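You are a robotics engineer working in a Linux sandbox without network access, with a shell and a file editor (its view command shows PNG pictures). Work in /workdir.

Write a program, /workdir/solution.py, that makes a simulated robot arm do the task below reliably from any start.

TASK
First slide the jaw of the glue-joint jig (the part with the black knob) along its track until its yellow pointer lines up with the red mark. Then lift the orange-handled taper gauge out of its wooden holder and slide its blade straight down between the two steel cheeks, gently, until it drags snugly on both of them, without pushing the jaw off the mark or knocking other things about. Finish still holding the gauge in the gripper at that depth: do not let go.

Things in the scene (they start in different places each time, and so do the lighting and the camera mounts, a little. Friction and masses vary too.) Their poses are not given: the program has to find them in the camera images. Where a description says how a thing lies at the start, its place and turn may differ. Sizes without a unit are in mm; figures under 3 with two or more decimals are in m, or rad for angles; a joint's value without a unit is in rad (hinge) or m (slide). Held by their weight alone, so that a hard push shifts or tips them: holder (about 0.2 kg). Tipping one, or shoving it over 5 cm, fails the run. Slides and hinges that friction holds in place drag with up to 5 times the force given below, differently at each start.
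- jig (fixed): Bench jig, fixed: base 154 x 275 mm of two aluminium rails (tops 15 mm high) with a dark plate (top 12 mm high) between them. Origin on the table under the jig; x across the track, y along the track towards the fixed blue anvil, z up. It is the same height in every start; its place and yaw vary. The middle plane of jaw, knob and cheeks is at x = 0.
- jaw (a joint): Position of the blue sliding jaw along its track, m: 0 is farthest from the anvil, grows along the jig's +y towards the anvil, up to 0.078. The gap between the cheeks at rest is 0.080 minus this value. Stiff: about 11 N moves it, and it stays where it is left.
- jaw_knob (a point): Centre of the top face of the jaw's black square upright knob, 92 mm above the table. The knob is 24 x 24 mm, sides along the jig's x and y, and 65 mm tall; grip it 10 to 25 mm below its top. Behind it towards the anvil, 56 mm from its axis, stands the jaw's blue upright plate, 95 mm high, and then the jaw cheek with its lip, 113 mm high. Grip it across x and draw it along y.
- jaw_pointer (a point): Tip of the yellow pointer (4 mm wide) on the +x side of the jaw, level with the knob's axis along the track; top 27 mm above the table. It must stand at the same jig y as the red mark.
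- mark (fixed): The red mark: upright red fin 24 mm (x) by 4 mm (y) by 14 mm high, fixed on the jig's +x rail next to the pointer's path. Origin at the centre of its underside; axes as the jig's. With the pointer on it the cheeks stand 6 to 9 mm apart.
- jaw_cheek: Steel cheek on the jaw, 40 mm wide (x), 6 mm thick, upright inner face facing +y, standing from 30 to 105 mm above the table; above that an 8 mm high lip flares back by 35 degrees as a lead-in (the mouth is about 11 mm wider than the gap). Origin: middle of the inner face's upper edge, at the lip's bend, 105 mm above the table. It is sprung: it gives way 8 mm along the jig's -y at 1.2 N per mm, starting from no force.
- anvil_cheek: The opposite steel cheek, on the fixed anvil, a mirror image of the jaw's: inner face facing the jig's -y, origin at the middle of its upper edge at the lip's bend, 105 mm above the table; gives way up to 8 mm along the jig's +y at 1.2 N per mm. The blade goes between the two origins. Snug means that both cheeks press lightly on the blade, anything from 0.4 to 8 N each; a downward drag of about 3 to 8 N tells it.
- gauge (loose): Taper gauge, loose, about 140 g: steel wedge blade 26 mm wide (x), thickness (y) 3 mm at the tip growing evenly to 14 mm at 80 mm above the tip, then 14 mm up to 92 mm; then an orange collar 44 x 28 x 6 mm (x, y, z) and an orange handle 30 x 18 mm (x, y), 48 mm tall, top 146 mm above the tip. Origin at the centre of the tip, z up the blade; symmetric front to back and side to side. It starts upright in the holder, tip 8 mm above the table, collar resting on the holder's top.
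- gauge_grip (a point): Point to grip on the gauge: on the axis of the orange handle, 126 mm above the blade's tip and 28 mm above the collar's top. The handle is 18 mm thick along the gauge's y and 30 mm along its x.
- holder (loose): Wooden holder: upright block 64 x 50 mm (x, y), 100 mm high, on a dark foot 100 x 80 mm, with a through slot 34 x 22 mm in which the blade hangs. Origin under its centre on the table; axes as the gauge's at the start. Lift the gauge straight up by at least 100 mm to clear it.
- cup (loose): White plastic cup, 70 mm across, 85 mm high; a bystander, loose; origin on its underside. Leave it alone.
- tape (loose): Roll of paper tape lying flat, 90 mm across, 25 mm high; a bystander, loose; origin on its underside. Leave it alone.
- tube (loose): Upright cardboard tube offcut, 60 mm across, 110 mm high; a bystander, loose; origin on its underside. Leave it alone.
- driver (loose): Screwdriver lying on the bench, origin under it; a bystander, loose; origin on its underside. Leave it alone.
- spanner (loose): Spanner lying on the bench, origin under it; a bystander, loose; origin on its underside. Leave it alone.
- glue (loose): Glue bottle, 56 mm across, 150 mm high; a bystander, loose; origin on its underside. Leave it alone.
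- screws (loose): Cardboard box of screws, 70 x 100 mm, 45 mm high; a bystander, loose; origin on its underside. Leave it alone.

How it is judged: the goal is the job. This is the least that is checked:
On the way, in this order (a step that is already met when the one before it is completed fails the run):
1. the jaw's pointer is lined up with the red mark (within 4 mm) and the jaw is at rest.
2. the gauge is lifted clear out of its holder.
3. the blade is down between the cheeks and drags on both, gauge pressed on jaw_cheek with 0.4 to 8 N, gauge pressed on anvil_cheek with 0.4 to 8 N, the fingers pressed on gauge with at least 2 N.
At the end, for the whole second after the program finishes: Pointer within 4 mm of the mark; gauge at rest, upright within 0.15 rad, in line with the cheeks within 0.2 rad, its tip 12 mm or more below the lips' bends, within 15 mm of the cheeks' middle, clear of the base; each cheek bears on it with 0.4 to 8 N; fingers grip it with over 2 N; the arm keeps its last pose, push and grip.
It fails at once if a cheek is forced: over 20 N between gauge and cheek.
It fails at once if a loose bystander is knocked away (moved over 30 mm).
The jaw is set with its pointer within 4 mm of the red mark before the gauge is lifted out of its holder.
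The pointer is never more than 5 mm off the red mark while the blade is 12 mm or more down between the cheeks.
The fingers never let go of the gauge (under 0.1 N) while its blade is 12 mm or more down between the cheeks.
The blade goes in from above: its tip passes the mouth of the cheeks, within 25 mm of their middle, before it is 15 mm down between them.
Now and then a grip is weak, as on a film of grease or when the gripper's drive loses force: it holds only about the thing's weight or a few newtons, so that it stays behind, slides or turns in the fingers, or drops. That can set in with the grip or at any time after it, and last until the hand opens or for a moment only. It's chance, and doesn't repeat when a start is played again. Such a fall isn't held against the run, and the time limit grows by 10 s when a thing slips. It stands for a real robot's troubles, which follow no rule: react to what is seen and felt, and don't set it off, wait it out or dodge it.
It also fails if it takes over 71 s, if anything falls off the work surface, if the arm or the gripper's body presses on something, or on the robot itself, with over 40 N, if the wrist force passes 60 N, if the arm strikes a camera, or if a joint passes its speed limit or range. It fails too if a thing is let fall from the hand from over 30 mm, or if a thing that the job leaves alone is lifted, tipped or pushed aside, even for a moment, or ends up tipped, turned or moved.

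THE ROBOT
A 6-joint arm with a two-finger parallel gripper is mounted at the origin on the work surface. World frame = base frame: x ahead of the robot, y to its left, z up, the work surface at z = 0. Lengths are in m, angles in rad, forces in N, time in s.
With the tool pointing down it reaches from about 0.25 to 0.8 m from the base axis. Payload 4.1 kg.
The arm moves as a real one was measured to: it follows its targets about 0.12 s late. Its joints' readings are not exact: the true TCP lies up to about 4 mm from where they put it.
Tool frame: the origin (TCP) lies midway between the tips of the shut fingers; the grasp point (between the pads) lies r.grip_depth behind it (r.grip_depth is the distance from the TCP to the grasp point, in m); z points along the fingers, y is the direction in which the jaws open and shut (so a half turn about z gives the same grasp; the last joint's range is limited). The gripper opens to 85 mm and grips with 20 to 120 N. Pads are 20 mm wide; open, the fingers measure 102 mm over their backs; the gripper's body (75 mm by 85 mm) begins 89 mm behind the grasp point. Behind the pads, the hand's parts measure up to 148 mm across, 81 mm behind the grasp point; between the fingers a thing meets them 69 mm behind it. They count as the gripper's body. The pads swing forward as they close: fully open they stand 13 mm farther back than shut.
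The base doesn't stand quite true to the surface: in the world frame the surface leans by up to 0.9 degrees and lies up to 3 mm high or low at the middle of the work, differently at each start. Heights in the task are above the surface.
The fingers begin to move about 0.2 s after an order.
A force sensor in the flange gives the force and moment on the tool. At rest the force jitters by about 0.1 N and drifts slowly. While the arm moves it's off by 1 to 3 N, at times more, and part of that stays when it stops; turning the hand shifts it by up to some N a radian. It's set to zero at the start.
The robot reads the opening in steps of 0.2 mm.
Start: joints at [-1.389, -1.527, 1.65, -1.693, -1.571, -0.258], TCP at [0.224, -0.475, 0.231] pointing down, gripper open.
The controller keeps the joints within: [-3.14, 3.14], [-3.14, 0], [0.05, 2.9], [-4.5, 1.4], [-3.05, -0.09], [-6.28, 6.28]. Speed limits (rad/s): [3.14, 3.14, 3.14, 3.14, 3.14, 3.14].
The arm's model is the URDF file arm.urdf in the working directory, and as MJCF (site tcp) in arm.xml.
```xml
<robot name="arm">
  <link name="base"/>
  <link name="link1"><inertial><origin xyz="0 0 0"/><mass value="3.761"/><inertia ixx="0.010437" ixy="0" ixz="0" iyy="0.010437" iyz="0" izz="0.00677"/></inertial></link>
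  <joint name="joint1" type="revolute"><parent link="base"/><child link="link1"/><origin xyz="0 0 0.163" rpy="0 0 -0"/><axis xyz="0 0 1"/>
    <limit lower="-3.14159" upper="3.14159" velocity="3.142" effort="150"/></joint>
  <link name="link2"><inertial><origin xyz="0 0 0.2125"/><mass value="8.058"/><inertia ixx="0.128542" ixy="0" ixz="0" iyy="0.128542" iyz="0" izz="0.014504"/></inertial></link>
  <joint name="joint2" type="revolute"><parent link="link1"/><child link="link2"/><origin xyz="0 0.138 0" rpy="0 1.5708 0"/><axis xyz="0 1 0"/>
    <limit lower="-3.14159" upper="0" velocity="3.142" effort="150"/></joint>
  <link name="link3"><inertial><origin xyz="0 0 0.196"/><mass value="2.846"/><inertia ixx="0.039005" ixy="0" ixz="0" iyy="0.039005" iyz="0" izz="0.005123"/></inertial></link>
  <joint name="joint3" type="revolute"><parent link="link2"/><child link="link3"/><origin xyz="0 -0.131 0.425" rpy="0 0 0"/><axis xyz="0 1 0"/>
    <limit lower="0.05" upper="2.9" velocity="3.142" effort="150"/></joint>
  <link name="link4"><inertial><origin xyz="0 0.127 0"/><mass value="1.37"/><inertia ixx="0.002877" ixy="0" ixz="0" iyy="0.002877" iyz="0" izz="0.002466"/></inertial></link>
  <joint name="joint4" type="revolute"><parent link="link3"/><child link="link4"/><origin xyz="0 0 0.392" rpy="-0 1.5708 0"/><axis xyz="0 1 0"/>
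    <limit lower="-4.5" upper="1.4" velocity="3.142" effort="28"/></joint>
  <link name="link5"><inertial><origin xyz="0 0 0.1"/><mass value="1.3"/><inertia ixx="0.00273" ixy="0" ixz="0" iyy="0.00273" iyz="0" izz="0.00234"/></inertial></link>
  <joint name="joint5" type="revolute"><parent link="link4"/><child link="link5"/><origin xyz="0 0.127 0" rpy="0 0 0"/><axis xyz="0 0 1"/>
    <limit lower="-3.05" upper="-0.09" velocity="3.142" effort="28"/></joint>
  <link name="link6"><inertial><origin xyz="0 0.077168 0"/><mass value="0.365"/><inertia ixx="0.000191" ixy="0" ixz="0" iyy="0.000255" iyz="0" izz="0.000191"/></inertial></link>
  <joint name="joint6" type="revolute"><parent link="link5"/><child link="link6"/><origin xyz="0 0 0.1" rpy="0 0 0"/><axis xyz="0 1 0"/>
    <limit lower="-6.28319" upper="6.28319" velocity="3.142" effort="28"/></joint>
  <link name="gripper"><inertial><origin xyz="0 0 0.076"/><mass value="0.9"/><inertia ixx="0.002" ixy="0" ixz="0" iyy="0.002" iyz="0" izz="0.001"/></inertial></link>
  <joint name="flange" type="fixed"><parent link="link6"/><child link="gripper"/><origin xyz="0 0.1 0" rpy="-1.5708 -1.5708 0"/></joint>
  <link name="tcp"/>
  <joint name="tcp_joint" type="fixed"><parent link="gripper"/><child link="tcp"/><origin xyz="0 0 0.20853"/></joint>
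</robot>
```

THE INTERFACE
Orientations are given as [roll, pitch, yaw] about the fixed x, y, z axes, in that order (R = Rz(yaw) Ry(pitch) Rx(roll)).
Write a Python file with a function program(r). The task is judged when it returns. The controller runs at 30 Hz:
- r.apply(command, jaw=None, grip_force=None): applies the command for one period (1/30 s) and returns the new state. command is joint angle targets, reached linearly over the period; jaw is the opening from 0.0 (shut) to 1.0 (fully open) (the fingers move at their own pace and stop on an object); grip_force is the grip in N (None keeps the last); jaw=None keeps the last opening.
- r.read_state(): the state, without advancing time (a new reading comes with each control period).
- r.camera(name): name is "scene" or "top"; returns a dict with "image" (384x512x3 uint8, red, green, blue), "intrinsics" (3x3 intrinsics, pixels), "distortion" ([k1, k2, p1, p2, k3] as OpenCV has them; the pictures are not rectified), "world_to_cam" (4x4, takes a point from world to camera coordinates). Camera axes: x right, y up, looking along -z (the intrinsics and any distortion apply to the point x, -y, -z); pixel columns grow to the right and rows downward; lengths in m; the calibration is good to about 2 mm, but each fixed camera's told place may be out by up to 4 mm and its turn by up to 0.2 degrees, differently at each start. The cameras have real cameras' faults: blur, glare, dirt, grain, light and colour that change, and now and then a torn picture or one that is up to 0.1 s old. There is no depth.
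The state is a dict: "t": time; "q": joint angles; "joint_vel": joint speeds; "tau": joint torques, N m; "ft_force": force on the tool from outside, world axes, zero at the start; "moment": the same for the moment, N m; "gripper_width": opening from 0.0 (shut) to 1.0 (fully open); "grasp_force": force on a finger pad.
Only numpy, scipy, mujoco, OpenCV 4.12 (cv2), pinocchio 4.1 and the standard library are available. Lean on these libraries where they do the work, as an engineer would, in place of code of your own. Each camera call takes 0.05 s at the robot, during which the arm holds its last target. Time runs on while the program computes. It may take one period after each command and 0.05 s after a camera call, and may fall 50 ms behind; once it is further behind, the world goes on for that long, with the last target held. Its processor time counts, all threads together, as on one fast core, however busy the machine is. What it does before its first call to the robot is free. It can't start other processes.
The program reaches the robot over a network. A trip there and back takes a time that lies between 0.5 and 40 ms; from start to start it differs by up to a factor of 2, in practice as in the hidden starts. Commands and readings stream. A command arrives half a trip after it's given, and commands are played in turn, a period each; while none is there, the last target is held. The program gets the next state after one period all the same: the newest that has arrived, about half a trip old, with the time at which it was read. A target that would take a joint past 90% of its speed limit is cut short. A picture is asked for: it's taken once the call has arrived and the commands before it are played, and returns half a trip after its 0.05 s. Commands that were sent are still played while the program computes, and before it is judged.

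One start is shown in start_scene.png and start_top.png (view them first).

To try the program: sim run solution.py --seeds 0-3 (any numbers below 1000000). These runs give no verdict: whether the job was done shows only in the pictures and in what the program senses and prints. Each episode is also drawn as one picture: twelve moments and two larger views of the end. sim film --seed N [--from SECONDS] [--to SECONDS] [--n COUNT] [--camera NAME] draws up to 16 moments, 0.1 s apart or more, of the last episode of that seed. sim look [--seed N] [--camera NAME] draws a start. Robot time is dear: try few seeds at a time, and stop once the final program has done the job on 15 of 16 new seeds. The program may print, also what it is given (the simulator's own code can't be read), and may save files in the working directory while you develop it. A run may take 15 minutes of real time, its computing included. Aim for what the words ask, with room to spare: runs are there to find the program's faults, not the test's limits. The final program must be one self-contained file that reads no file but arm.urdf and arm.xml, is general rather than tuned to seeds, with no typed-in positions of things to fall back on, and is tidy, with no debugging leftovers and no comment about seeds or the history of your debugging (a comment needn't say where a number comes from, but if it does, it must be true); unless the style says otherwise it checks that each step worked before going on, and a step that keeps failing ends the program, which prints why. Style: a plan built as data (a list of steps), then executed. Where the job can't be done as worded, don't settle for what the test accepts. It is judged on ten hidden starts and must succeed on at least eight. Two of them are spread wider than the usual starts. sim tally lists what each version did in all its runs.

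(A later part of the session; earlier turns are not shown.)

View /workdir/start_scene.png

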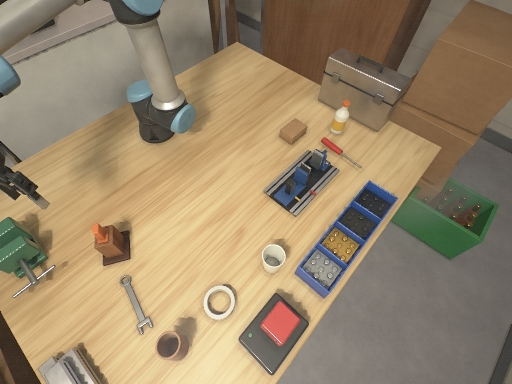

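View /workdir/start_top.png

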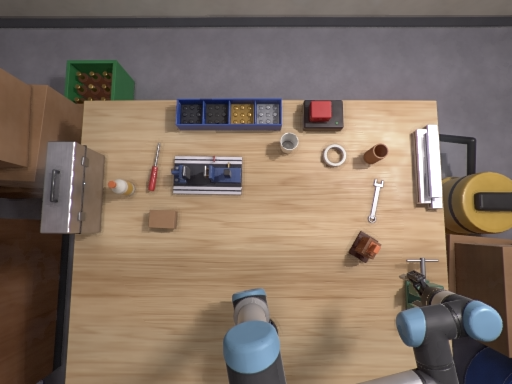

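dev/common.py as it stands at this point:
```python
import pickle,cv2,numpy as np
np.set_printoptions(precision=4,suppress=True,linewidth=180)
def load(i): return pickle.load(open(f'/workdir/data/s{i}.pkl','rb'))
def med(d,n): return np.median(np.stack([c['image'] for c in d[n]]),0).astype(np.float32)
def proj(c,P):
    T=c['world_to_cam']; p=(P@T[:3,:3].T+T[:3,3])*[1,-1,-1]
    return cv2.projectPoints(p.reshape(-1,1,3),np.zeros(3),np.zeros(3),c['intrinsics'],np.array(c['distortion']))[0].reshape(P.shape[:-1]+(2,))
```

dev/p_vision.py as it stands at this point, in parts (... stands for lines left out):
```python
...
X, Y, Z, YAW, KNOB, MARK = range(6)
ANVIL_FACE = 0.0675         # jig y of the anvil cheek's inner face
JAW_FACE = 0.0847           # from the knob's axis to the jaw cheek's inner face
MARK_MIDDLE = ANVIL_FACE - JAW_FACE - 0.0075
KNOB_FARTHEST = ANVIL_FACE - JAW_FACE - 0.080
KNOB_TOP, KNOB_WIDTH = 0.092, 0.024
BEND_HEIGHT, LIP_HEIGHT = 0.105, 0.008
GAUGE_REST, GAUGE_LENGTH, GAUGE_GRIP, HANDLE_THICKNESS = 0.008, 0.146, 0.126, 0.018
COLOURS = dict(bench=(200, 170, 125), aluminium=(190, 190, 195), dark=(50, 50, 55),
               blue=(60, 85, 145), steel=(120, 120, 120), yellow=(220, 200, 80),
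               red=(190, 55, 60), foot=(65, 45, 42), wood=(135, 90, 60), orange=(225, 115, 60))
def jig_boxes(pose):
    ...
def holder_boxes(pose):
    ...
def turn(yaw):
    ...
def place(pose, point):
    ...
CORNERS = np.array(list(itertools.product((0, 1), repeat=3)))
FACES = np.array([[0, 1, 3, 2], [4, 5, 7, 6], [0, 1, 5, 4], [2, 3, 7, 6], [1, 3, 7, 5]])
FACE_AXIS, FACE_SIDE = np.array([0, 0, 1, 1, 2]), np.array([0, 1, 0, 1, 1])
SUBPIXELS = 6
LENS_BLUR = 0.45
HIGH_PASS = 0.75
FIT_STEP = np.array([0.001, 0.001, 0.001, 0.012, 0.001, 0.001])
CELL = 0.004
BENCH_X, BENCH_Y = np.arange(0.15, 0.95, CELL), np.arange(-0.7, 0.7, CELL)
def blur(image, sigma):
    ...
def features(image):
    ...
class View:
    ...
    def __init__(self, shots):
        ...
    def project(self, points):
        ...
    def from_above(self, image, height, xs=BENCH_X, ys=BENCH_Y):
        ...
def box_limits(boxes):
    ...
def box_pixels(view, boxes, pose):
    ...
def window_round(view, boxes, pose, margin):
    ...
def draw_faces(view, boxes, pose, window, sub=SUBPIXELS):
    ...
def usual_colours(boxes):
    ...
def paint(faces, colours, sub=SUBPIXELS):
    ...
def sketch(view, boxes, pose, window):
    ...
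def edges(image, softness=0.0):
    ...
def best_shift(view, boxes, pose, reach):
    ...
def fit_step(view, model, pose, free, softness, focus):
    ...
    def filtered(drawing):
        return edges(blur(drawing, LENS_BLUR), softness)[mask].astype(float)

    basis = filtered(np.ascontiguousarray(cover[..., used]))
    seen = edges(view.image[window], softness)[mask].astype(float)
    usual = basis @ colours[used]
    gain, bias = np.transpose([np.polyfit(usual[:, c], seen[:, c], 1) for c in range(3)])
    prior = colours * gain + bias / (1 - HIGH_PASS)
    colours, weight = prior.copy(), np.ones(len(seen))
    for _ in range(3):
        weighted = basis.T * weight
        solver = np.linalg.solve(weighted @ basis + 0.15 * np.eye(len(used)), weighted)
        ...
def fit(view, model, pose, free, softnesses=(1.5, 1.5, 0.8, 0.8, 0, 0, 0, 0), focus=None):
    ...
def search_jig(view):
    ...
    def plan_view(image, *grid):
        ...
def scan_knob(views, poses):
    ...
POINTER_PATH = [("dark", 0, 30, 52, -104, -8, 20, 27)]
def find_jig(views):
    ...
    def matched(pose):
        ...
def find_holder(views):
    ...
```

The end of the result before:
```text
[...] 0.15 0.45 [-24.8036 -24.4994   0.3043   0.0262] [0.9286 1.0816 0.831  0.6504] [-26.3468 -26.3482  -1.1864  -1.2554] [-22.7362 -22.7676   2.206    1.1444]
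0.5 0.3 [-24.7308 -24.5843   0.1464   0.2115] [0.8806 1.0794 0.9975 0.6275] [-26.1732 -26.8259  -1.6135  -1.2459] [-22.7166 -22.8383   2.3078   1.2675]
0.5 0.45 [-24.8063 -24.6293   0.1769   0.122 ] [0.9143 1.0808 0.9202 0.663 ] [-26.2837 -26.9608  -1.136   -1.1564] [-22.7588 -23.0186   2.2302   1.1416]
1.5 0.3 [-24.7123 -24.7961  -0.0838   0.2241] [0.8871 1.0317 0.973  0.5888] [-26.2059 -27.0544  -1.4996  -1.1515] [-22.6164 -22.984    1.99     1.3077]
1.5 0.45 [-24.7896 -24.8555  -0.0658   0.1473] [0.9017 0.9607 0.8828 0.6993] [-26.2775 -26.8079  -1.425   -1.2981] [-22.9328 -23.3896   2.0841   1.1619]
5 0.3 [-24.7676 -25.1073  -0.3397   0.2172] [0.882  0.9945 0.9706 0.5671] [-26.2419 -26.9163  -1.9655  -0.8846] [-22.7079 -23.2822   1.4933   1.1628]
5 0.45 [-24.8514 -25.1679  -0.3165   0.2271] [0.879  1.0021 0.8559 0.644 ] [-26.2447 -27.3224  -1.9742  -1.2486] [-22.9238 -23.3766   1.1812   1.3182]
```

```bash
cd /workdir/dev; sed -i 's/0.15 \* np.eye/0.5 * np.eye/' p_vision.py
cat > p_head.py <<'E'
"""Set the jig's jaw on its mark, then slide the taper gauge snugly between the cheeks.

The cameras find the jig and the gauge to within some millimetres; touching the knob ties that to
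the arm's own coordinates. The job is the list PLAN at the end of this file. Units are m, rad, N
and s unless said otherwise.
"""
import itertools
from collections import Counter, namedtuple

import cv2
import numpy as np
import pinocchio as pin
from scipy.spatial.transform import Rotation

cv2.setNumThreads(1)


class Failed(Exception):
    """A step did not work; the message says why."""


E
cat > p_arm.py <<'E'
# ----------------------------------------------------------------------------------------------
# The arm, commanded by the pose of its grasp point.
# ----------------------------------------------------------------------------------------------
PERIOD = 1 / 30
FULL_OPENING = 0.085
PAD_WIDTH = 0.020
MOMENT_LEVER = 0.29         # from the point that moments are read about to the grasp point
YIELD_RATE = 0.0003         # m/s per N at which the hand gives way to something rigid
UP = np.array([0.0, 0.0, 1.0])
POINTING_DOWN = np.diag([1.0, -1.0, -1.0])


class Arm:
    def __init__(self, robot):
        self.robot = robot
        self.model = pin.buildModelFromUrdf("arm.urdf")
        self.data = self.model.createData()
        tcp = self.model.frames[self.model.getFrameId("tcp")]
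        behind = pin.SE3(np.eye(3), -robot.grip_depth * UP)
        self.frame = self.model.addFrame(pin.Frame("grasp", tcp.parentJoint, tcp.placement * behind,
                                                   pin.FrameType.OP_FRAME))
        self.data = self.model.createData()
        self.state = robot.read_state()
        self.joints = np.array(self.state["q"])
        start = self.forward(self.joints)
        self.target, self.rotation = start.translation.copy(), start.rotation.copy()
        self.opening, self.squeeze = FULL_OPENING, 20.0
        self.force_zero, self.moment_zero = np.zeros(3), np.zeros(3)

    def forward(self, joints):
        pin.framesForwardKinematics(self.model, self.data, np.asarray(joints))
        return self.data.oMf[self.frame].copy()

    def inverse(self, position, rotation, rounds=3):
        joints = self.joints.copy()
        for _ in range(rounds):
            error = pin.log6(self.forward(joints).actInv(pin.SE3(rotation, position))).vector
            jacobian = pin.computeFrameJacobian(self.model, self.data, joints, self.frame)
            change = np.linalg.lstsq(jacobian, error, rcond=1e-4)[0]
            joints += change / max(1.0, np.abs(change).max() / 0.3)
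        if (np.linalg.norm(error) > 1e-3 or np.any(joints < self.model.lowerPositionLimit + 0.03)
                or np.any(joints > self.model.upperPositionLimit - 0.03)):
            raise Failed(f"the arm cannot reach {np.round(position, 3)}")
        return joints

    @property
    def position(self):
        return self.forward(self.state["q"]).translation

    @property
    def force(self):
        return self.state["ft_force"] - self.force_zero

    @property
    def width(self):
        return self.state["gripper_width"] * FULL_OPENING

    def side_force(self, below):
        """Level force that acts this far below the grasp point, from the less noisy moment."""
        return np.cross(UP, self.state["moment"] - self.moment_zero) / (MOMENT_LEVER + below)

    def tick(self, velocity=0.0):
        target = self.target + PERIOD * np.asarray(velocity)
        self.joints, self.target = self.inverse(target, self.rotation), target
        self.state = self.robot.apply(self.joints, jaw=self.opening / FULL_OPENING,
                                      grip_force=self.squeeze)

    def wait(self, seconds):
        """Stand still; returns the states read meanwhile."""
        states = []
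        for _ in range(round(seconds / PERIOD)):
            self.tick()
            states.append(self.state)
        return states

    def tare(self):
        states = self.wait(0.4)[-6:]
        self.force_zero = np.mean([s["ft_force"] for s in states], axis=0)
        self.moment_zero = np.mean([s["moment"] for s in states], axis=0)

    def facing(self, yaw):
        """Pointing down with the jaws across the given yaw, whichever way round is nearer."""
        options = [turn(yaw + half_turn) @ POINTING_DOWN for half_turn in (0, np.pi)]
        return max(options, key=lambda rotation: np.trace(rotation.T @ self.rotation))

    def move(self, position, rotation=None, speed=0.3, limit=20.0, watch=None):
        """Smooth straight move at a mean speed; stops if the force grows by more than limit."""
        start, start_rotation, start_force = self.target, self.rotation, self.force
        rotation = start_rotation if rotation is None else rotation
        swing = pin.log3(start_rotation.T @ rotation)
        travel = np.abs(self.inverse(position, rotation, 20) - self.joints).max()
        distance = np.linalg.norm(position - start)
        seconds = max(0.2, distance / speed, 2.2 * distance ** 0.5, travel / 0.9)
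        for u in np.linspace(0, 1, int(seconds / PERIOD) + 2)[1:]:
            share = u ** 3 * (10 - 15 * u + 6 * u ** 2)
            self.target = start + share * (position - start)
            self.rotation = start_rotation @ pin.exp3(share * swing)
            self.tick()
            if np.linalg.norm(self.force) > np.linalg.norm(start_force) + limit:
                self.target = self.position
                raise Failed("the hand ran into something")
            if watch:
                watch()

    def rise_to(self, height, **options):
        if self.target[Z] < height - 0.001:
            self.move(np.append(self.target[:2], height), **options)

    def travel(self, position, rotation, height, **options):
        """Up to a clear height, across, and down to the position."""
        self.rise_to(height, **options)
        self.move(np.append(position[:2], max(height, position[Z])), rotation, **options)
        if position[Z] < height:
            self.move(position, **options)

    def open(self, width):
        self.opening = width
        for _ in range(45):
            self.tick()
            if self.width > width - 0.004:
                return
        raise Failed("the fingers do not open")

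    def touch(self, direction, reach):
        """Creep along a direction until something is felt; returns where the grasp point was."""
        def push():
            return -(self.force if abs(direction[Z]) > 0.5
                     else 2 * self.side_force(self.robot.grip_depth)) @ direction

        self.tare()
        start = self.target
        while (self.target - start) @ direction < reach:
            self.tick(0.012 * direction)
            if push() > 3.5:
                contact = self.position
                self.wait(0.15)
                if push() > 3.5:
                    self.move(contact - 0.005 * direction, limit=40)
                    return contact
        raise Failed("felt nothing where the cameras saw the knob")

    def look(self, cameras=("top", "scene"), count=3):
        return [View([self.robot.camera(name) for _ in range(count)]) for name in cameras]


E
cat > p_job.py <<'E'
# ----------------------------------------------------------------------------------------------
# The steps.
# ----------------------------------------------------------------------------------------------
CLEAR_HEIGHT = 0.21         # of the grasp point, with an empty hand
CARRY_HEIGHT = 0.16 + GAUGE_GRIP
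KNOB_GRIP = KNOB_TOP - 0.017
KNOB_OPENING, GAUGE_OPENING = 0.046, 0.050
KNOB_SQUEEZE, GAUGE_SQUEEZE = 100.0, 60.0
POINTER_TOLERANCE = 0.0015
CHEEK_STIFFNESS = 1200.0
HAND_FLEX = 0.00012         # m per N at the blade that the joints' readings do not show
SNUG_DEPTH, SNUG_DRAG = 0.072, 4.0
GOOD_FIT = 0.4


class Job:
    """The arm and what is known of the scene."""

    def __init__(self, robot):
        self.arm = Arm(robot)
        self.jig_seen = None        # the jig's pose in each camera
        self.jig = None             # its pose in the arm's coordinates
        self.holder = None
        self.correction = np.zeros(3)   # from the cameras' coordinates to the arm's

    def shift_jig(self, axis, distance):
        change = distance * turn(self.jig[YAW])[:, axis]
        self.jig[:3] += change
        self.correction += change

    def in_jig(self, point):
        return (point - self.jig[:3]) @ turn(self.jig[YAW])


def combine(poses):
    """One pose from the top and the scene camera's."""
    if np.linalg.norm(poses[0][:2] - poses[1][:2]) > 0.025:
        raise Failed("the two cameras disagree")
    return np.mean(poses, axis=0)


def survey(job):
    views = job.arm.look(count=5)
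    job.jig_seen, jig_fits = find_jig(views)
    holders, holder_fits = find_holder(views)
    for name, fits in (("jig", jig_fits), ("holder", holder_fits)):
        if np.mean(fits) < GOOD_FIT:
            raise Failed(f"nothing in the pictures looks like the {name}")
    job.jig, job.holder = combine(job.jig_seen), combine(holders)
    mark = np.average([pose[MARK] for pose in job.jig_seen], weights=(0.7, 0.3))
    job.jig[MARK] = np.clip(mark, MARK_MIDDLE - 0.002, MARK_MIDDLE + 0.002)
    return (f"jig at {np.round(job.jig[[X, Y, YAW]], 3)}, holder at "
            f"{np.round(job.holder[[X, Y, YAW]], 3)}, "
            f"jaw {1000 * (job.jig[MARK] - job.jig[KNOB]):.1f} mm short of the mark")


def feel_knob(job):
    """Touch the knob's top, back and side, and move the jig's pose to where they are felt."""
    arm, jig = job.arm, job.jig
    axes, knob, tips = turn(jig[YAW]), jig[KNOB], arm.robot.grip_depth
    arm.opening = 0.0
    arm.travel(place(jig, [0, knob, KNOB_TOP + tips + 0.014]), arm.facing(jig[YAW] + np.pi / 2),
               CLEAR_HEIGHT)
    job.shift_jig(Z, job.in_jig(arm.touch(-UP, 0.028))[Z] - (KNOB_TOP + tips))

    back = knob - (KNOB_WIDTH + PAD_WIDTH) / 2
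    arm.travel(place(jig, [0, back - 0.013, KNOB_TOP + tips - 0.010]), None, arm.target[Z],
               limit=10)
    job.shift_jig(Y, job.in_jig(arm.touch(axes[:, Y], 0.028))[Y] - back)

    arm.open(KNOB_OPENING + 0.004)
    arm.move(place(jig, [0, knob, KNOB_GRIP]), limit=10)
    side = job.in_jig(arm.touch(axes[:, X], 0.028))[X]
    job.shift_jig(X, side - (arm.width - KNOB_WIDTH) / 2)
    return f"it is {np.round(1000 * job.correction, 1)} mm from where the cameras put it"


def read_pointer(job, cameras):
    """Update the knob's place from pictures; returns how far the pointer is short of the mark."""
    readings = []
    for name, view in zip(cameras, job.arm.look(cameras)):
        pose = job.jig_seen[("top", "scene").index(name)].copy()
        pose[KNOB] = scan_knob([view], [pose])
        around = [("dark", 0, 34, 52, 1000 * pose[KNOB] - 12, 1000 * pose[KNOB] + 12, 21, 27)]
        pose, explained = fit(view, jig_boxes, pose, [KNOB], (0.8, 0.8, 0, 0, 0), around)
        if explained > GOOD_FIT:
            readings.append((explained, pose[KNOB]))
    if not readings:
        raise Failed("the pointer cannot be seen")
    weights, knobs = np.transpose(readings)
    job.jig[KNOB] = np.average(knobs, weights=weights ** 4)
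    return job.jig[MARK] - job.jig[KNOB]


def grip_knob(job):
    arm, jig = job.arm, job.jig
    point = place(jig, [0, jig[KNOB], KNOB_GRIP])
    arm.open(KNOB_OPENING)
    if np.linalg.norm(arm.target - point) > 0.05:
        arm.travel(point, arm.facing(jig[YAW] + np.pi / 2), CLEAR_HEIGHT, limit=10)
    else:
        arm.move(point, limit=10)
    arm.tare()
    arm.opening = KNOB_WIDTH + 0.006
    arm.wait(0.15)
    for u in np.linspace(0, 1, 12):
        arm.opening = KNOB_WIDTH + 0.006 - 0.012 * u
        arm.tick(YIELD_RATE * arm.force)
    arm.opening = 0.0
    for u in np.linspace(-0.5, 1.5, 24):
        arm.squeeze = np.interp(u, (0, 1), (20, KNOB_SQUEEZE))
        arm.tick(YIELD_RATE * arm.force)
    if not 0.016 < arm.width < 0.028:
        raise Failed(f"the fingers stand {1000 * arm.width:.0f} mm apart, not on the knob")
    return f"{arm.state['grasp_force']:.0f} N"


def draw(job, distance):
    """Draw the gripped knob along the track, giving way across it; returns the drag."""
    arm = job.arm
    track = np.sign(distance) * turn(job.jig[YAW])[:, Y]
    start, drags, slack = arm.position, [0.0], 0.0
    for _ in range(240):
        drag = -arm.force @ track
        left = abs(distance) + 0.00003 * drag - (arm.position - start) @ track
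        if left < 0.0003:
            break
        speed = np.clip(2.5 * left, 0.003, np.interp(drag, (25, 50), (0.035, 0.012)))
        slack = slack + speed * PERIOD if drag < 5 else 0.0
        if slack > 0.011 or arm.width < 0.014:
            raise Failed("the fingers slid along the knob")
        if np.linalg.norm(arm.force) > 57:
            arm.move(arm.position, limit=60)
            raise Failed("the jaw is jammed")
        arm.tick(speed * track + YIELD_RATE * (arm.force + drag * track))
        drags.append(drag)
    else:
        raise Failed("the jaw does not follow the hand")
    for _ in range(15):
        arm.tick(1.5 * YIELD_RATE * arm.force)
    return np.median(drags)


def slide_jaw(job):
    short = job.jig[MARK] - job.jig[KNOB]
    drag = draw(job, short)
    short = read_pointer(job, ["scene"])
    if 0.001 < abs(short) < 0.004:
        draw(job, short)
        short = read_pointer(job, ["scene"])
    if abs(short) > POINTER_TOLERANCE:
        raise Failed(f"the pointer is {1000 * short:.1f} mm short of the mark")
    return f"drag {drag:.0f} N, pointer {1000 * short:.1f} mm short of the mark"


def let_go_of_knob(job):
    job.arm.squeeze = 20.0
    job.arm.wait(0.1)
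    job.arm.open(KNOB_OPENING)


def reread_knob(job):
    let_go_of_knob(job)
    read_pointer(job, ["scene"])


def gauge_grip(job):
    """The gauge's grip point; the bench's height is known only at the jig, so half of it counts."""
    return job.holder[:3] + job.correction * (1, 1, 0.5) + (GAUGE_REST + GAUGE_GRIP) * UP


def confirm_pointer(job):
    """Leave the jig, and read the pointer with both cameras from above the gauge."""
    arm = job.arm
    let_go_of_knob(job)
    arm.travel(np.append(gauge_grip(job)[:2], CLEAR_HEIGHT), arm.facing(job.holder[YAW]),
               CLEAR_HEIGHT)
    short = read_pointer(job, ["top", "scene"])
    if abs(short) > POINTER_TOLERANCE + 0.001:
        raise Failed(f"the pointer is {1000 * short:.1f} mm short of the mark")
    return f"{1000 * short:.1f} mm short of the mark"


def check_hold(arm):
    if not 0.010 < arm.width < HANDLE_THICKNESS + 0.004:
        raise Failed("the gauge is not between the fingers")


def grip_gauge(job):
    arm = job.arm
    arm.open(GAUGE_OPENING)
    arm.travel(gauge_grip(job), arm.facing(job.holder[YAW]), CLEAR_HEIGHT, speed=0.1, limit=10)
    arm.tare()
    arm.opening = 0.0
    arm.wait(0.5)
    for u in np.linspace(0, 1.5, 12):
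        arm.squeeze = np.interp(u, (0, 1), (20, GAUGE_SQUEEZE))
        arm.tick()
    check_hold(arm)
    return f"{arm.state['grasp_force']:.0f} N"


def lift_gauge(job):
    arm = job.arm
    arm.rise_to(CARRY_HEIGHT, speed=0.12, watch=lambda: check_hold(arm))


def blade_point(job, depth):
    """Where the grasp point is when the blade's tip is this far down between the cheeks."""
    middle = (ANVIL_FACE + job.jig[KNOB] + JAW_FACE) / 2
    return place(job.jig, [0, middle, BEND_HEIGHT - depth + GAUGE_GRIP])


def carry_gauge(job):
    arm = job.arm
    arm.travel(blade_point(job, -0.035), arm.facing(job.jig[YAW]), CARRY_HEIGHT, speed=0.25,
               watch=lambda: check_hold(arm))


def blade_depth(job):
    return blade_point(job, 0.0)[Z] - job.arm.position[Z]


def cheek_push(job):
    """By how much the jaw's cheek presses harder than the anvil's."""
    return job.arm.side_force(GAUGE_GRIP - blade_depth(job)) @ turn(job.jig[YAW])[:, Y]


def centre_blade(job, sinking=0.0):
    """One period of moving along the track towards equal force on both cheeks."""
    sideways = np.clip(0.002 * cheek_push(job), -0.01, 0.01)
    job.arm.tick(sideways * turn(job.jig[YAW])[:, Y] - sinking * UP)


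def insert_blade(job):
    arm = job.arm
    arm.tare()
    drag = 0.0
    while drag < SNUG_DRAG and arm.target[Z] > blade_point(job, SNUG_DEPTH)[Z]:
        centre_blade(job, 0.02)
        drag += 0.25 * (arm.force[Z] - drag)
        check_hold(arm)
    for _ in range(20):
        centre_blade(job)
    drag = np.mean([s["ft_force"][Z] for s in arm.wait(0.2)]) - arm.force_zero[Z]
    return f"{1000 * blade_depth(job):.0f} mm down, drag {drag:.1f} N"


def confirm_snug(job):
    """Sway the blade a little: with both cheeks bearing, two springs are felt on either side."""
    arm, track = job.arm, turn(job.jig[YAW])[:, Y]
    middle, samples = arm.target, []
    for side in (1, -1, 0):
        arm.move(middle + 0.001 * side * track)
        arm.wait(0.3)
        samples.append((arm.position @ track, cheek_push(job)))
    places, pushes = np.transpose(samples)
    pushes, places = pushes[:2] - pushes[2], places[:2] - places[2]
    springs = -pushes / (places + HAND_FLEX * pushes) / CHEEK_STIFFNESS
    check_hold(arm)
    if springs.min() < 1.6:
        raise Failed(f"only {springs.min():.1f} cheek springs are felt")
    return (f"{np.round(springs, 1)} springs felt, imbalance {cheek_push(job):.1f} N, "
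            f"grip {arm.state['grasp_force']:.0f} N")


# ----------------------------------------------------------------------------------------------
# The plan. When a step fails, its remedy is applied and the plan goes on from the step "resume".
# ----------------------------------------------------------------------------------------------
Step = namedtuple("Step", "action tries remedy resume", defaults=(None, None))

PLAN = [
    Step(survey, 3),
    Step(feel_knob, 2),
    Step(grip_knob, 3, reread_knob),
    Step(slide_jaw, 4, reread_knob, grip_knob),
    Step(confirm_pointer, 2, None, grip_knob),
    Step(grip_gauge, 3),
    Step(lift_gauge, 3, None, grip_gauge),
    Step(carry_gauge, 1),
    Step(insert_blade, 1),
    Step(confirm_snug, 1),
]


def program(r):
    job, failures, index = Job(r), Counter(), 0
    actions = [step.action for step in PLAN]
    while index < len(PLAN):
        step = PLAN[index]
        name = step.action.__name__
        try:
            outcome = step.action(job) or "done"
            print(f"{job.arm.state['t']:5.1f} s  {name}: {outcome}")
            index += 1
        except Failed as reason:
            print(f"{job.arm.state['t']:5.1f} s  {name} failed: {reason}")
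            failures[name] += 1
            if failures[name] == step.tries:
                print(f"Stopped: {name} failed {step.tries} time(s).")
                return
            try:
                if step.remedy:
                    step.remedy(job)
            except Failed as reason:
                print(f"Stopped: {step.remedy.__name__} failed: {reason}")
                return
            index = actions.index(step.resume or step.action)
    print("Finished: the gauge is held snug between the cheeks.")
E
cat > p_wrap.py <<'E'

_program=program
def program(r):
    import pickle,sys,traceback
    log=[];shots=[];J={}
    acts={s.action.__name__ for s in PLAN}|{s.remedy.__name__ for s in PLAN if s.remedy}
    def tag():
        f=sys._getframe();t=''
        while f:
            if f.f_code.co_name in acts: t=f.f_code.co_name; J['job']=f.f_locals['job']
            f=f.f_back
        return t
    class W:
        grip_depth=r.grip_depth
        def read_state(s): return r.read_state()
        def camera(s,n):
            c=r.camera(n); shots.append((r.read_state()['t'],tag(),n,c)); return c
        def apply(s,q,**k):
            t=tag()
            st=r.apply(q,**k); a=J['job'].arm
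            log.append(dict(st,tag=t,cmd=a.target.copy(),rot=a.rotation.copy(),tcp=a.forward(st['q']).translation.copy())); return st
    try: _program(W())
    except Exception: traceback.print_exc(file=sys.stdout)
    w=W()
    for n in('scene','top'):
        for _ in range(2): w.camera(n)
    j=J['job']; name='r_%d_%d'%(j.jig_seen[0][0]*1000,j.jig_seen[0][1]*1000); print(name)
    pickle.dump(dict(log=log,shots=shots,J=j.jig,job={k:v for k,v in vars(j).items() if k!='arm'}),open(f'data/{name}.pkl','wb'))
E
cat > build.sh <<'E'
cd /workdir/dev; cat p_head.py p_vision.py p_arm.py p_job.py > ../solution.py; cat ../solution.py p_wrap.py > logged.py
E
sh build.sh; cd ..; sim run dev/logged.py --seeds 0-3
```

```text
seed 0: ran (35.08 s, 1.32 s of it while the program computed)
  peaks (forces smoothed over 0.04 s; joint_speed as a share of its limit): {'wrist_N': 37.07, 'joint_speed': 0.58}
  printed:
      0.0 s  survey: jig at [ 0.506  0.152 -0.242], holder at [ 0.403 -0.177 -0.209], jaw 40.3 mm short of the mark
     12.2 s  feel_knob: it is [-1.8 -2.4  2.7] mm from where the cameras put it
     14.2 s  grip_knob: 98 N
     16.3 s  slide_jaw: drag 13 N, pointer -0.5 mm short of the mark
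     19.1 s  confirm_pointer: -0.2 mm short of the mark
     22.0 s  grip_gauge: 59 N
     23.3 s  lift_gauge: done
     25.2 s  carry_gauge: done
     31.9 s  insert_blade: 72 mm down, drag 2.3 N
     33.5 s  confirm_snug: [2.1 1.9] springs felt, imbalance -0.0 N, grip 59 N
    Finished: the gauge is held snug between the cheeks.
    r_511_150
seed 1: ran (37.79 s, 1.55 s of it while the program computed)
  peaks (forces smoothed over 0.04 s; joint_speed as a share of its limit): {'wrist_N': 19.7, 'joint_speed': 0.53}
  printed:
      0.0 s  survey: jig at [0.639 0.09  0.225], holder at [ 0.42  -0.277  0.206], jaw 52.1 mm short of the mark
     12.8 s  feel_knob: it is [-0.8 -1.2 -1.5] mm from where the cameras put it
     14.8 s  grip_knob: 98 N
     17.4 s  slide_jaw: drag 12 N, pointer 0.8 mm short of the mark
     21.5 s  confirm_pointer: -0.1 mm short of the mark
     24.4 s  grip_gauge: 59 N
     25.7 s  lift_gauge: done
     27.9 s  carry_gauge: done
     34.6 s  insert_blade: 72 mm down, drag 1.3 N
     36.2 s  confirm_snug: [1.9 1.8] springs felt, imbalance 0.1 N, grip 59 N
    Finished: the gauge is held snug between the cheeks.
    r_636_93
seed 2: ran (38.0 s, 1.49 s of it while the program computed)
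  peaks (forces smoothed over 0.04 s; joint_speed as a share of its limit): {'wrist_N': 26.99, 'joint_speed': 0.55}
  printed:
      0.0 s  survey: jig at [ 0.642  0.145 -0.202], holder at [ 0.487 -0.354 -0.759], jaw 70.5 mm short of the mark
     12.4 s  feel_knob: it is [-5.1 -0.8  0. ] mm from where the cameras put it
     14.4 s  grip_knob: 98 N
     17.4 s  slide_jaw: drag 12 N, pointer -0.6 mm short of the mark
     21.1 s  confirm_pointer: -0.8 mm short of the mark
     24.1 s  grip_gauge: 59 N
     25.3 s  lift_gauge: done
     28.0 s  carry_gauge: done
     34.7 s  insert_blade: 72 mm down, drag 2.3 N
     36.3 s  confirm_snug: [2.1 1.8] springs felt, imbalance -0.0 N, grip 59 N
    Finished: the gauge is held snug between the cheeks.
    r_645_144
seed 3: ran (36.72 s, 1.32 s of it while the program computed)
  peaks (forces smoothed over 0.04 s; joint_speed as a share of its limit): {'wrist_N': 26.18, 'joint_speed': 0.52}
  printed:
      0.0 s  survey: jig at [ 0.533 -0.034  0.044], holder at [ 0.429 -0.265 -0.037], jaw 63.7 mm short of the mark
     12.4 s  feel_knob: it is [-3.8  3.5 -3.1] mm from where the cameras put it
     14.4 s  grip_knob: 98 N
     17.2 s  slide_jaw: drag 13 N, pointer 0.1 mm short of the mark
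     20.9 s  confirm_pointer: 0.2 mm short of the mark
     23.9 s  grip_gauge: 59 N
     25.2 s  lift_gauge: done
     26.8 s  carry_gauge: done
     33.5 s  insert_blade: 72 mm down, drag 1.9 N
     35.1 s  confirm_snug: [2.  1.9] springs felt, imbalance -0.0 N, grip 59 N
    Finished: the gauge is held snug between the cheeks.
    r_532_-34
seed 0 drawn, picture: /workdir/pics/film_30_0.png
seed 1 drawn, picture: /workdir/pics/film_30_1.png
seed 2 drawn, picture: /workdir/pics/film_30_2.png
seed 3 drawn, picture: /workdir/pics/film_30_3.png
4 run
```

```bash
cd /workdir/dev; python plot.py ../data/r_511_150.pkl /tmp/p1.png; cd ..; sim run dev/logged.py --seeds 4-11 | grep -v "printed\|drawn\|survey"
```

View /tmp/p1.png

```text
seed 4: ran (36.78 s, 1.57 s of it while the program computed)
  peaks (forces smoothed over 0.04 s; joint_speed as a share of its limit): {'wrist_N': 25.82, 'joint_speed': 0.57}
     12.9 s  feel_knob: it is [1.4 0.2 2.1] mm from where the cameras put it
     14.9 s  grip_knob: 98 N
     17.7 s  slide_jaw: drag 13 N, pointer 0.5 mm short of the mark
     20.7 s  confirm_pointer: 0.4 mm short of the mark
     23.6 s  grip_gauge: 59 N
     24.8 s  lift_gauge: done
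     26.9 s  carry_gauge: done
     33.6 s  insert_blade: 72 mm down, drag 1.2 N
     35.2 s  confirm_snug: [1.9 1.9] springs felt, imbalance 0.1 N, grip 59 N
    Finished: the gauge is held snug between the cheeks.
    r_598_170
seed 5: ran (38.53 s, 1.49 s of it while the program computed)
  peaks (forces smoothed over 0.04 s; joint_speed as a share of its limit): {'wrist_N': 29.51, 'joint_speed': 0.57}
     12.8 s  feel_knob: it is [-2.   0.1  0.7] mm from where the cameras put it
     14.8 s  grip_knob: 98 N
     17.8 s  slide_jaw: drag 12 N, pointer -0.5 mm short of the mark
     21.6 s  confirm_pointer: -0.7 mm short of the mark
     24.5 s  grip_gauge: 59 N
     25.8 s  lift_gauge: done
     28.7 s  carry_gauge: done
     35.3 s  insert_blade: 72 mm down, drag 1.8 N
     36.9 s  confirm_snug: [2.1 2. ] springs felt, imbalance 0.0 N, grip 59 N
    Finished: the gauge is held snug between the cheeks.
    r_552_247
seed 6: ran (35.94 s, 1.27 s of it while the program computed)
  peaks (forces smoothed over 0.04 s; joint_speed as a share of its limit): {'wrist_N': 39.81, 'joint_speed': 0.58}
     12.1 s  feel_knob: it is [-0.8  1.2  2.6] mm from where the cameras put it
     14.1 s  grip_knob: 98 N
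     16.8 s  slide_jaw: drag 12 N, pointer 0.1 mm short of the mark
     19.7 s  confirm_pointer: -0.1 mm short of the mark
     22.6 s  grip_gauge: 59 N
     23.9 s  lift_gauge: done
     26.1 s  carry_gauge: done
     32.7 s  insert_blade: 72 mm down, drag 2.1 N
     34.3 s  confirm_snug: [2.  1.9] springs felt, imbalance 0.0 N, grip 59 N
    Finished: the gauge is held snug between the cheeks.
    r_446_113
seed 7: ran (36.82 s, 1.37 s of it while the program computed)
  peaks (forces smoothed over 0.04 s; joint_speed as a share of its limit): {'wrist_N': 33.98, 'joint_speed': 0.58}
     12.3 s  feel_knob: it is [-1.   0.8  0.8] mm from where the cameras put it
     14.3 s  grip_knob: 98 N
     16.4 s  slide_jaw: drag 13 N, pointer -0.1 mm short of the mark
     20.5 s  confirm_pointer: -0.3 mm short of the mark
     23.4 s  grip_gauge: 59 N
     24.7 s  lift_gauge: done
     27.0 s  carry_gauge: done
     33.6 s  insert_blade: 72 mm down, drag 1.4 N
     35.2 s  confirm_snug: [2.  2.1] springs felt, imbalance 0.0 N, grip 66 N
    Finished: the gauge is held snug between the cheeks.
    r_463_123
seed 8: ran (38.41 s, 1.33 s of it while the program computed)
  peaks (forces smoothed over 0.04 s; joint_speed as a share of its limit): {'wrist_N': 29.31, 'joint_speed': 0.54}
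     13.0 s  feel_knob: it is [-5.7  4.8 -0.8] mm from where the cameras put it
     15.0 s  grip_knob: 98 N
     17.6 s  slide_jaw: drag 12 N, pointer -0.3 mm short of the mark
     21.4 s  confirm_pointer: -0.0 mm short of the mark
     24.4 s  grip_gauge: 59 N
     25.7 s  lift_gauge: done
     28.5 s  carry_gauge: done
     35.1 s  insert_blade: 72 mm down, drag 2.2 N
     36.7 s  confirm_snug: [2.  1.8] springs felt, imbalance 0.1 N, grip 59 N
    Finished: the gauge is held snug between the cheeks.
    r_559_180
seed 9: ran (38.49 s, 1.66 s of it while the program computed)
  peaks (forces smoothed over 0.04 s; joint_speed as a share of its limit): {'wrist_N': 28.87, 'joint_speed': 0.54}
     12.7 s  feel_knob: it is [-3.5 -1.  -1.4] mm from where the cameras put it
     14.7 s  grip_knob: 98 N
     18.4 s  slide_jaw: drag 12 N, pointer 0.6 mm short of the mark
     21.7 s  confirm_pointer: -0.9 mm short of the mark
     24.7 s  grip_gauge: 59 N
     26.0 s  lift_gauge: done
     28.6 s  carry_gauge: done
     35.2 s  insert_blade: 72 mm down, drag 1.7 N
     36.8 s  confirm_snug: [2.  1.9] springs felt, imbalance 0.1 N, grip 59 N
    Finished: the gauge is held snug between the cheeks.
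    r_532_115
seed 10: ran (35.33 s, 1.18 s of it while the program computed)
  peaks (forces smoothed over 0.04 s; joint_speed as a share of its limit): {'wrist_N': 21.18, 'joint_speed': 0.55}
     12.0 s  feel_knob: it is [-2.6  0.8  0.1] mm from where the cameras put it
     14.0 s  grip_knob: 98 N
     15.9 s  slide_jaw: drag 12 N, pointer 0.5 mm short of the mark
     19.7 s  confirm_pointer: 0.1 mm short of the mark
     22.6 s  grip_gauge: 59 N
     23.9 s  lift_gauge: done
     25.4 s  carry_gauge: done
     32.1 s  insert_blade: 72 mm down, drag 1.7 N
     33.7 s  confirm_snug: [1.9 1.8] springs felt, imbalance 0.1 N, grip 59 N
    Finished: the gauge is held snug between the cheeks.
    r_625_-44
seed 11: ran (40.01 s, 1.93 s of it while the program computed)
  peaks (forces smoothed over 0.04 s; joint_speed as a share of its limit): {'wrist_N': 40.19, 'joint_speed': 0.6}
     13.9 s  feel_knob: it is [ 0.2  4.5 -4.7] mm from where the cameras put it
     15.9 s  grip_knob: 98 N
     18.9 s  slide_jaw: drag 12 N, pointer -0.7 mm short of the mark
     23.0 s  confirm_pointer: 0.0 mm short of the mark
     26.0 s  grip_gauge: 59 N
     27.3 s  lift_gauge: done
     30.1 s  carry_gauge: done
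     36.8 s  insert_blade: 72 mm down, drag 1.7 N
     38.4 s  confirm_snug: [1.9 2. ] springs felt, imbalance 0.1 N, grip 59 N
    Finished: the gauge is held snug between the cheeks.
    r_447_211
8 run
```

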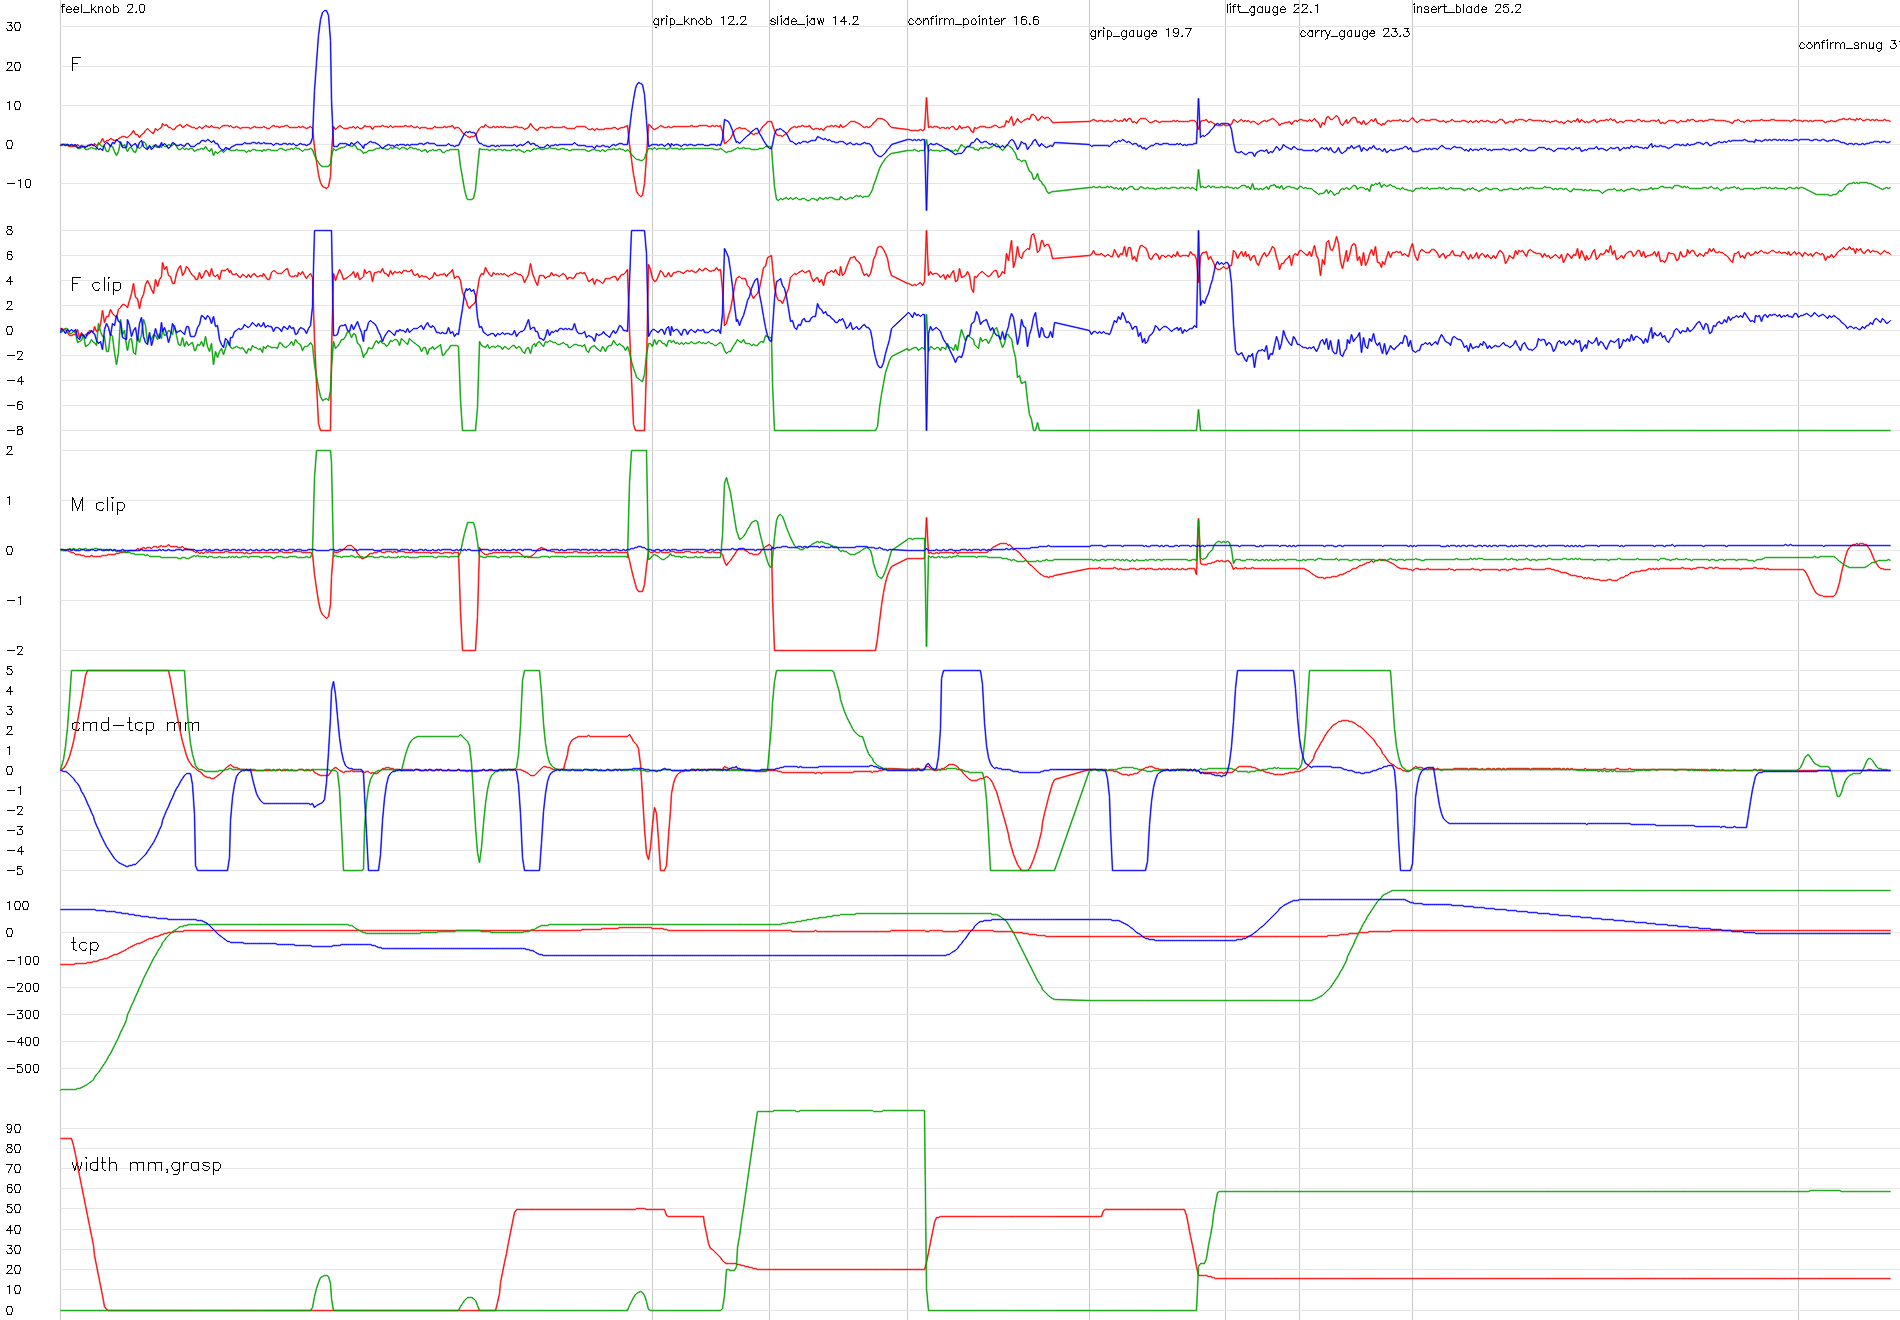

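```bash
cd /workdir/dev; python plot.py ../data/r_463_123.pkl /tmp/p1.png 20 40; cat > scan.py <<'E'
from common import *; import glob,sys,os
for f in sorted(glob.glob('../data/r_*.pkl'),key=os.path.getmtime)[-int(sys.argv[1]):]:
    d=pickle.load(open(f,'rb')); o=[]
    for tags in(('slide_jaw',),('lift_gauge','carry_gauge'),('insert_blade','confirm_snug')):
        L=[l for l in d['log'] if l['tag'] in tags]
        if not L: continue
        g=np.array([l['grasp_force'] for l in L]); w=np.array([l['gripper_width']*85 for l in L]); o.append('g %.1f..%.1f w %.1f..%.1f'%(g.min(),g.max(),w.min(),w.max()))
    print(f[8:],' | '.join(o))
E
python scan.py 12
```

View /tmp/p1.png

```text
r_645_144.pkl g 98.3..98.6 w 20.1..20.1 | g 58.6..58.7 w 15.3..15.3 | g 58.7..59.0 w 15.3..15.3
r_532_-34.pkl g 98.3..99.4 w 20.1..20.1 | g 58.6..58.7 w 15.3..15.3 | g 58.7..58.9 w 15.3..15.3
r_511_150.pkl g 98.3..98.9 w 20.1..20.1 | g 58.6..58.7 w 15.5..15.5 | g 58.7..58.9 w 15.5..15.5
r_636_93.pkl g 98.4..99.0 w 20.1..20.1 | g 58.5..58.6 w 15.8..15.8 | g 58.6..58.8 w 15.8..15.8
r_552_247.pkl g 98.3..98.8 w 20.1..20.1 | g 58.6..58.7 w 15.3..15.3 | g 58.7..58.9 w 15.3..15.3
r_598_170.pkl g 98.3..98.9 w 20.1..20.1 | g 58.5..58.6 w 15.8..15.8 | g 58.6..58.8 w 15.8..15.8
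r_446_113.pkl g 98.4..98.7 w 20.1..20.1 | g 58.5..58.6 w 15.8..15.8 | g 58.6..58.9 w 15.8..15.8
r_463_123.pkl g 98.4..99.0 w 20.1..20.1 | g 8.3..66.9 w 14.6..17.4 | g 66.1..66.4 w 14.6..14.6
r_625_-44.pkl g 98.3..98.6 w 20.1..20.1 | g 58.6..58.7 w 15.8..15.8 | g 58.6..58.9 w 15.8..15.8
r_559_180.pkl g 98.3..98.6 w 20.1..20.1 | g 58.5..58.6 w 15.8..15.8 | g 58.6..58.9 w 15.8..15.8
r_447_211.pkl g 98.4..99.1 w 20.1..20.1 | g 58.5..58.6 w 15.8..15.8 | g 58.6..58.9 w 15.8..15.8
r_532_115.pkl g 98.3..98.8 w 20.1..20.1 | g 58.5..58.6 w 15.8..15.8 | g 58.6..58.9 w 15.8..15.8
```

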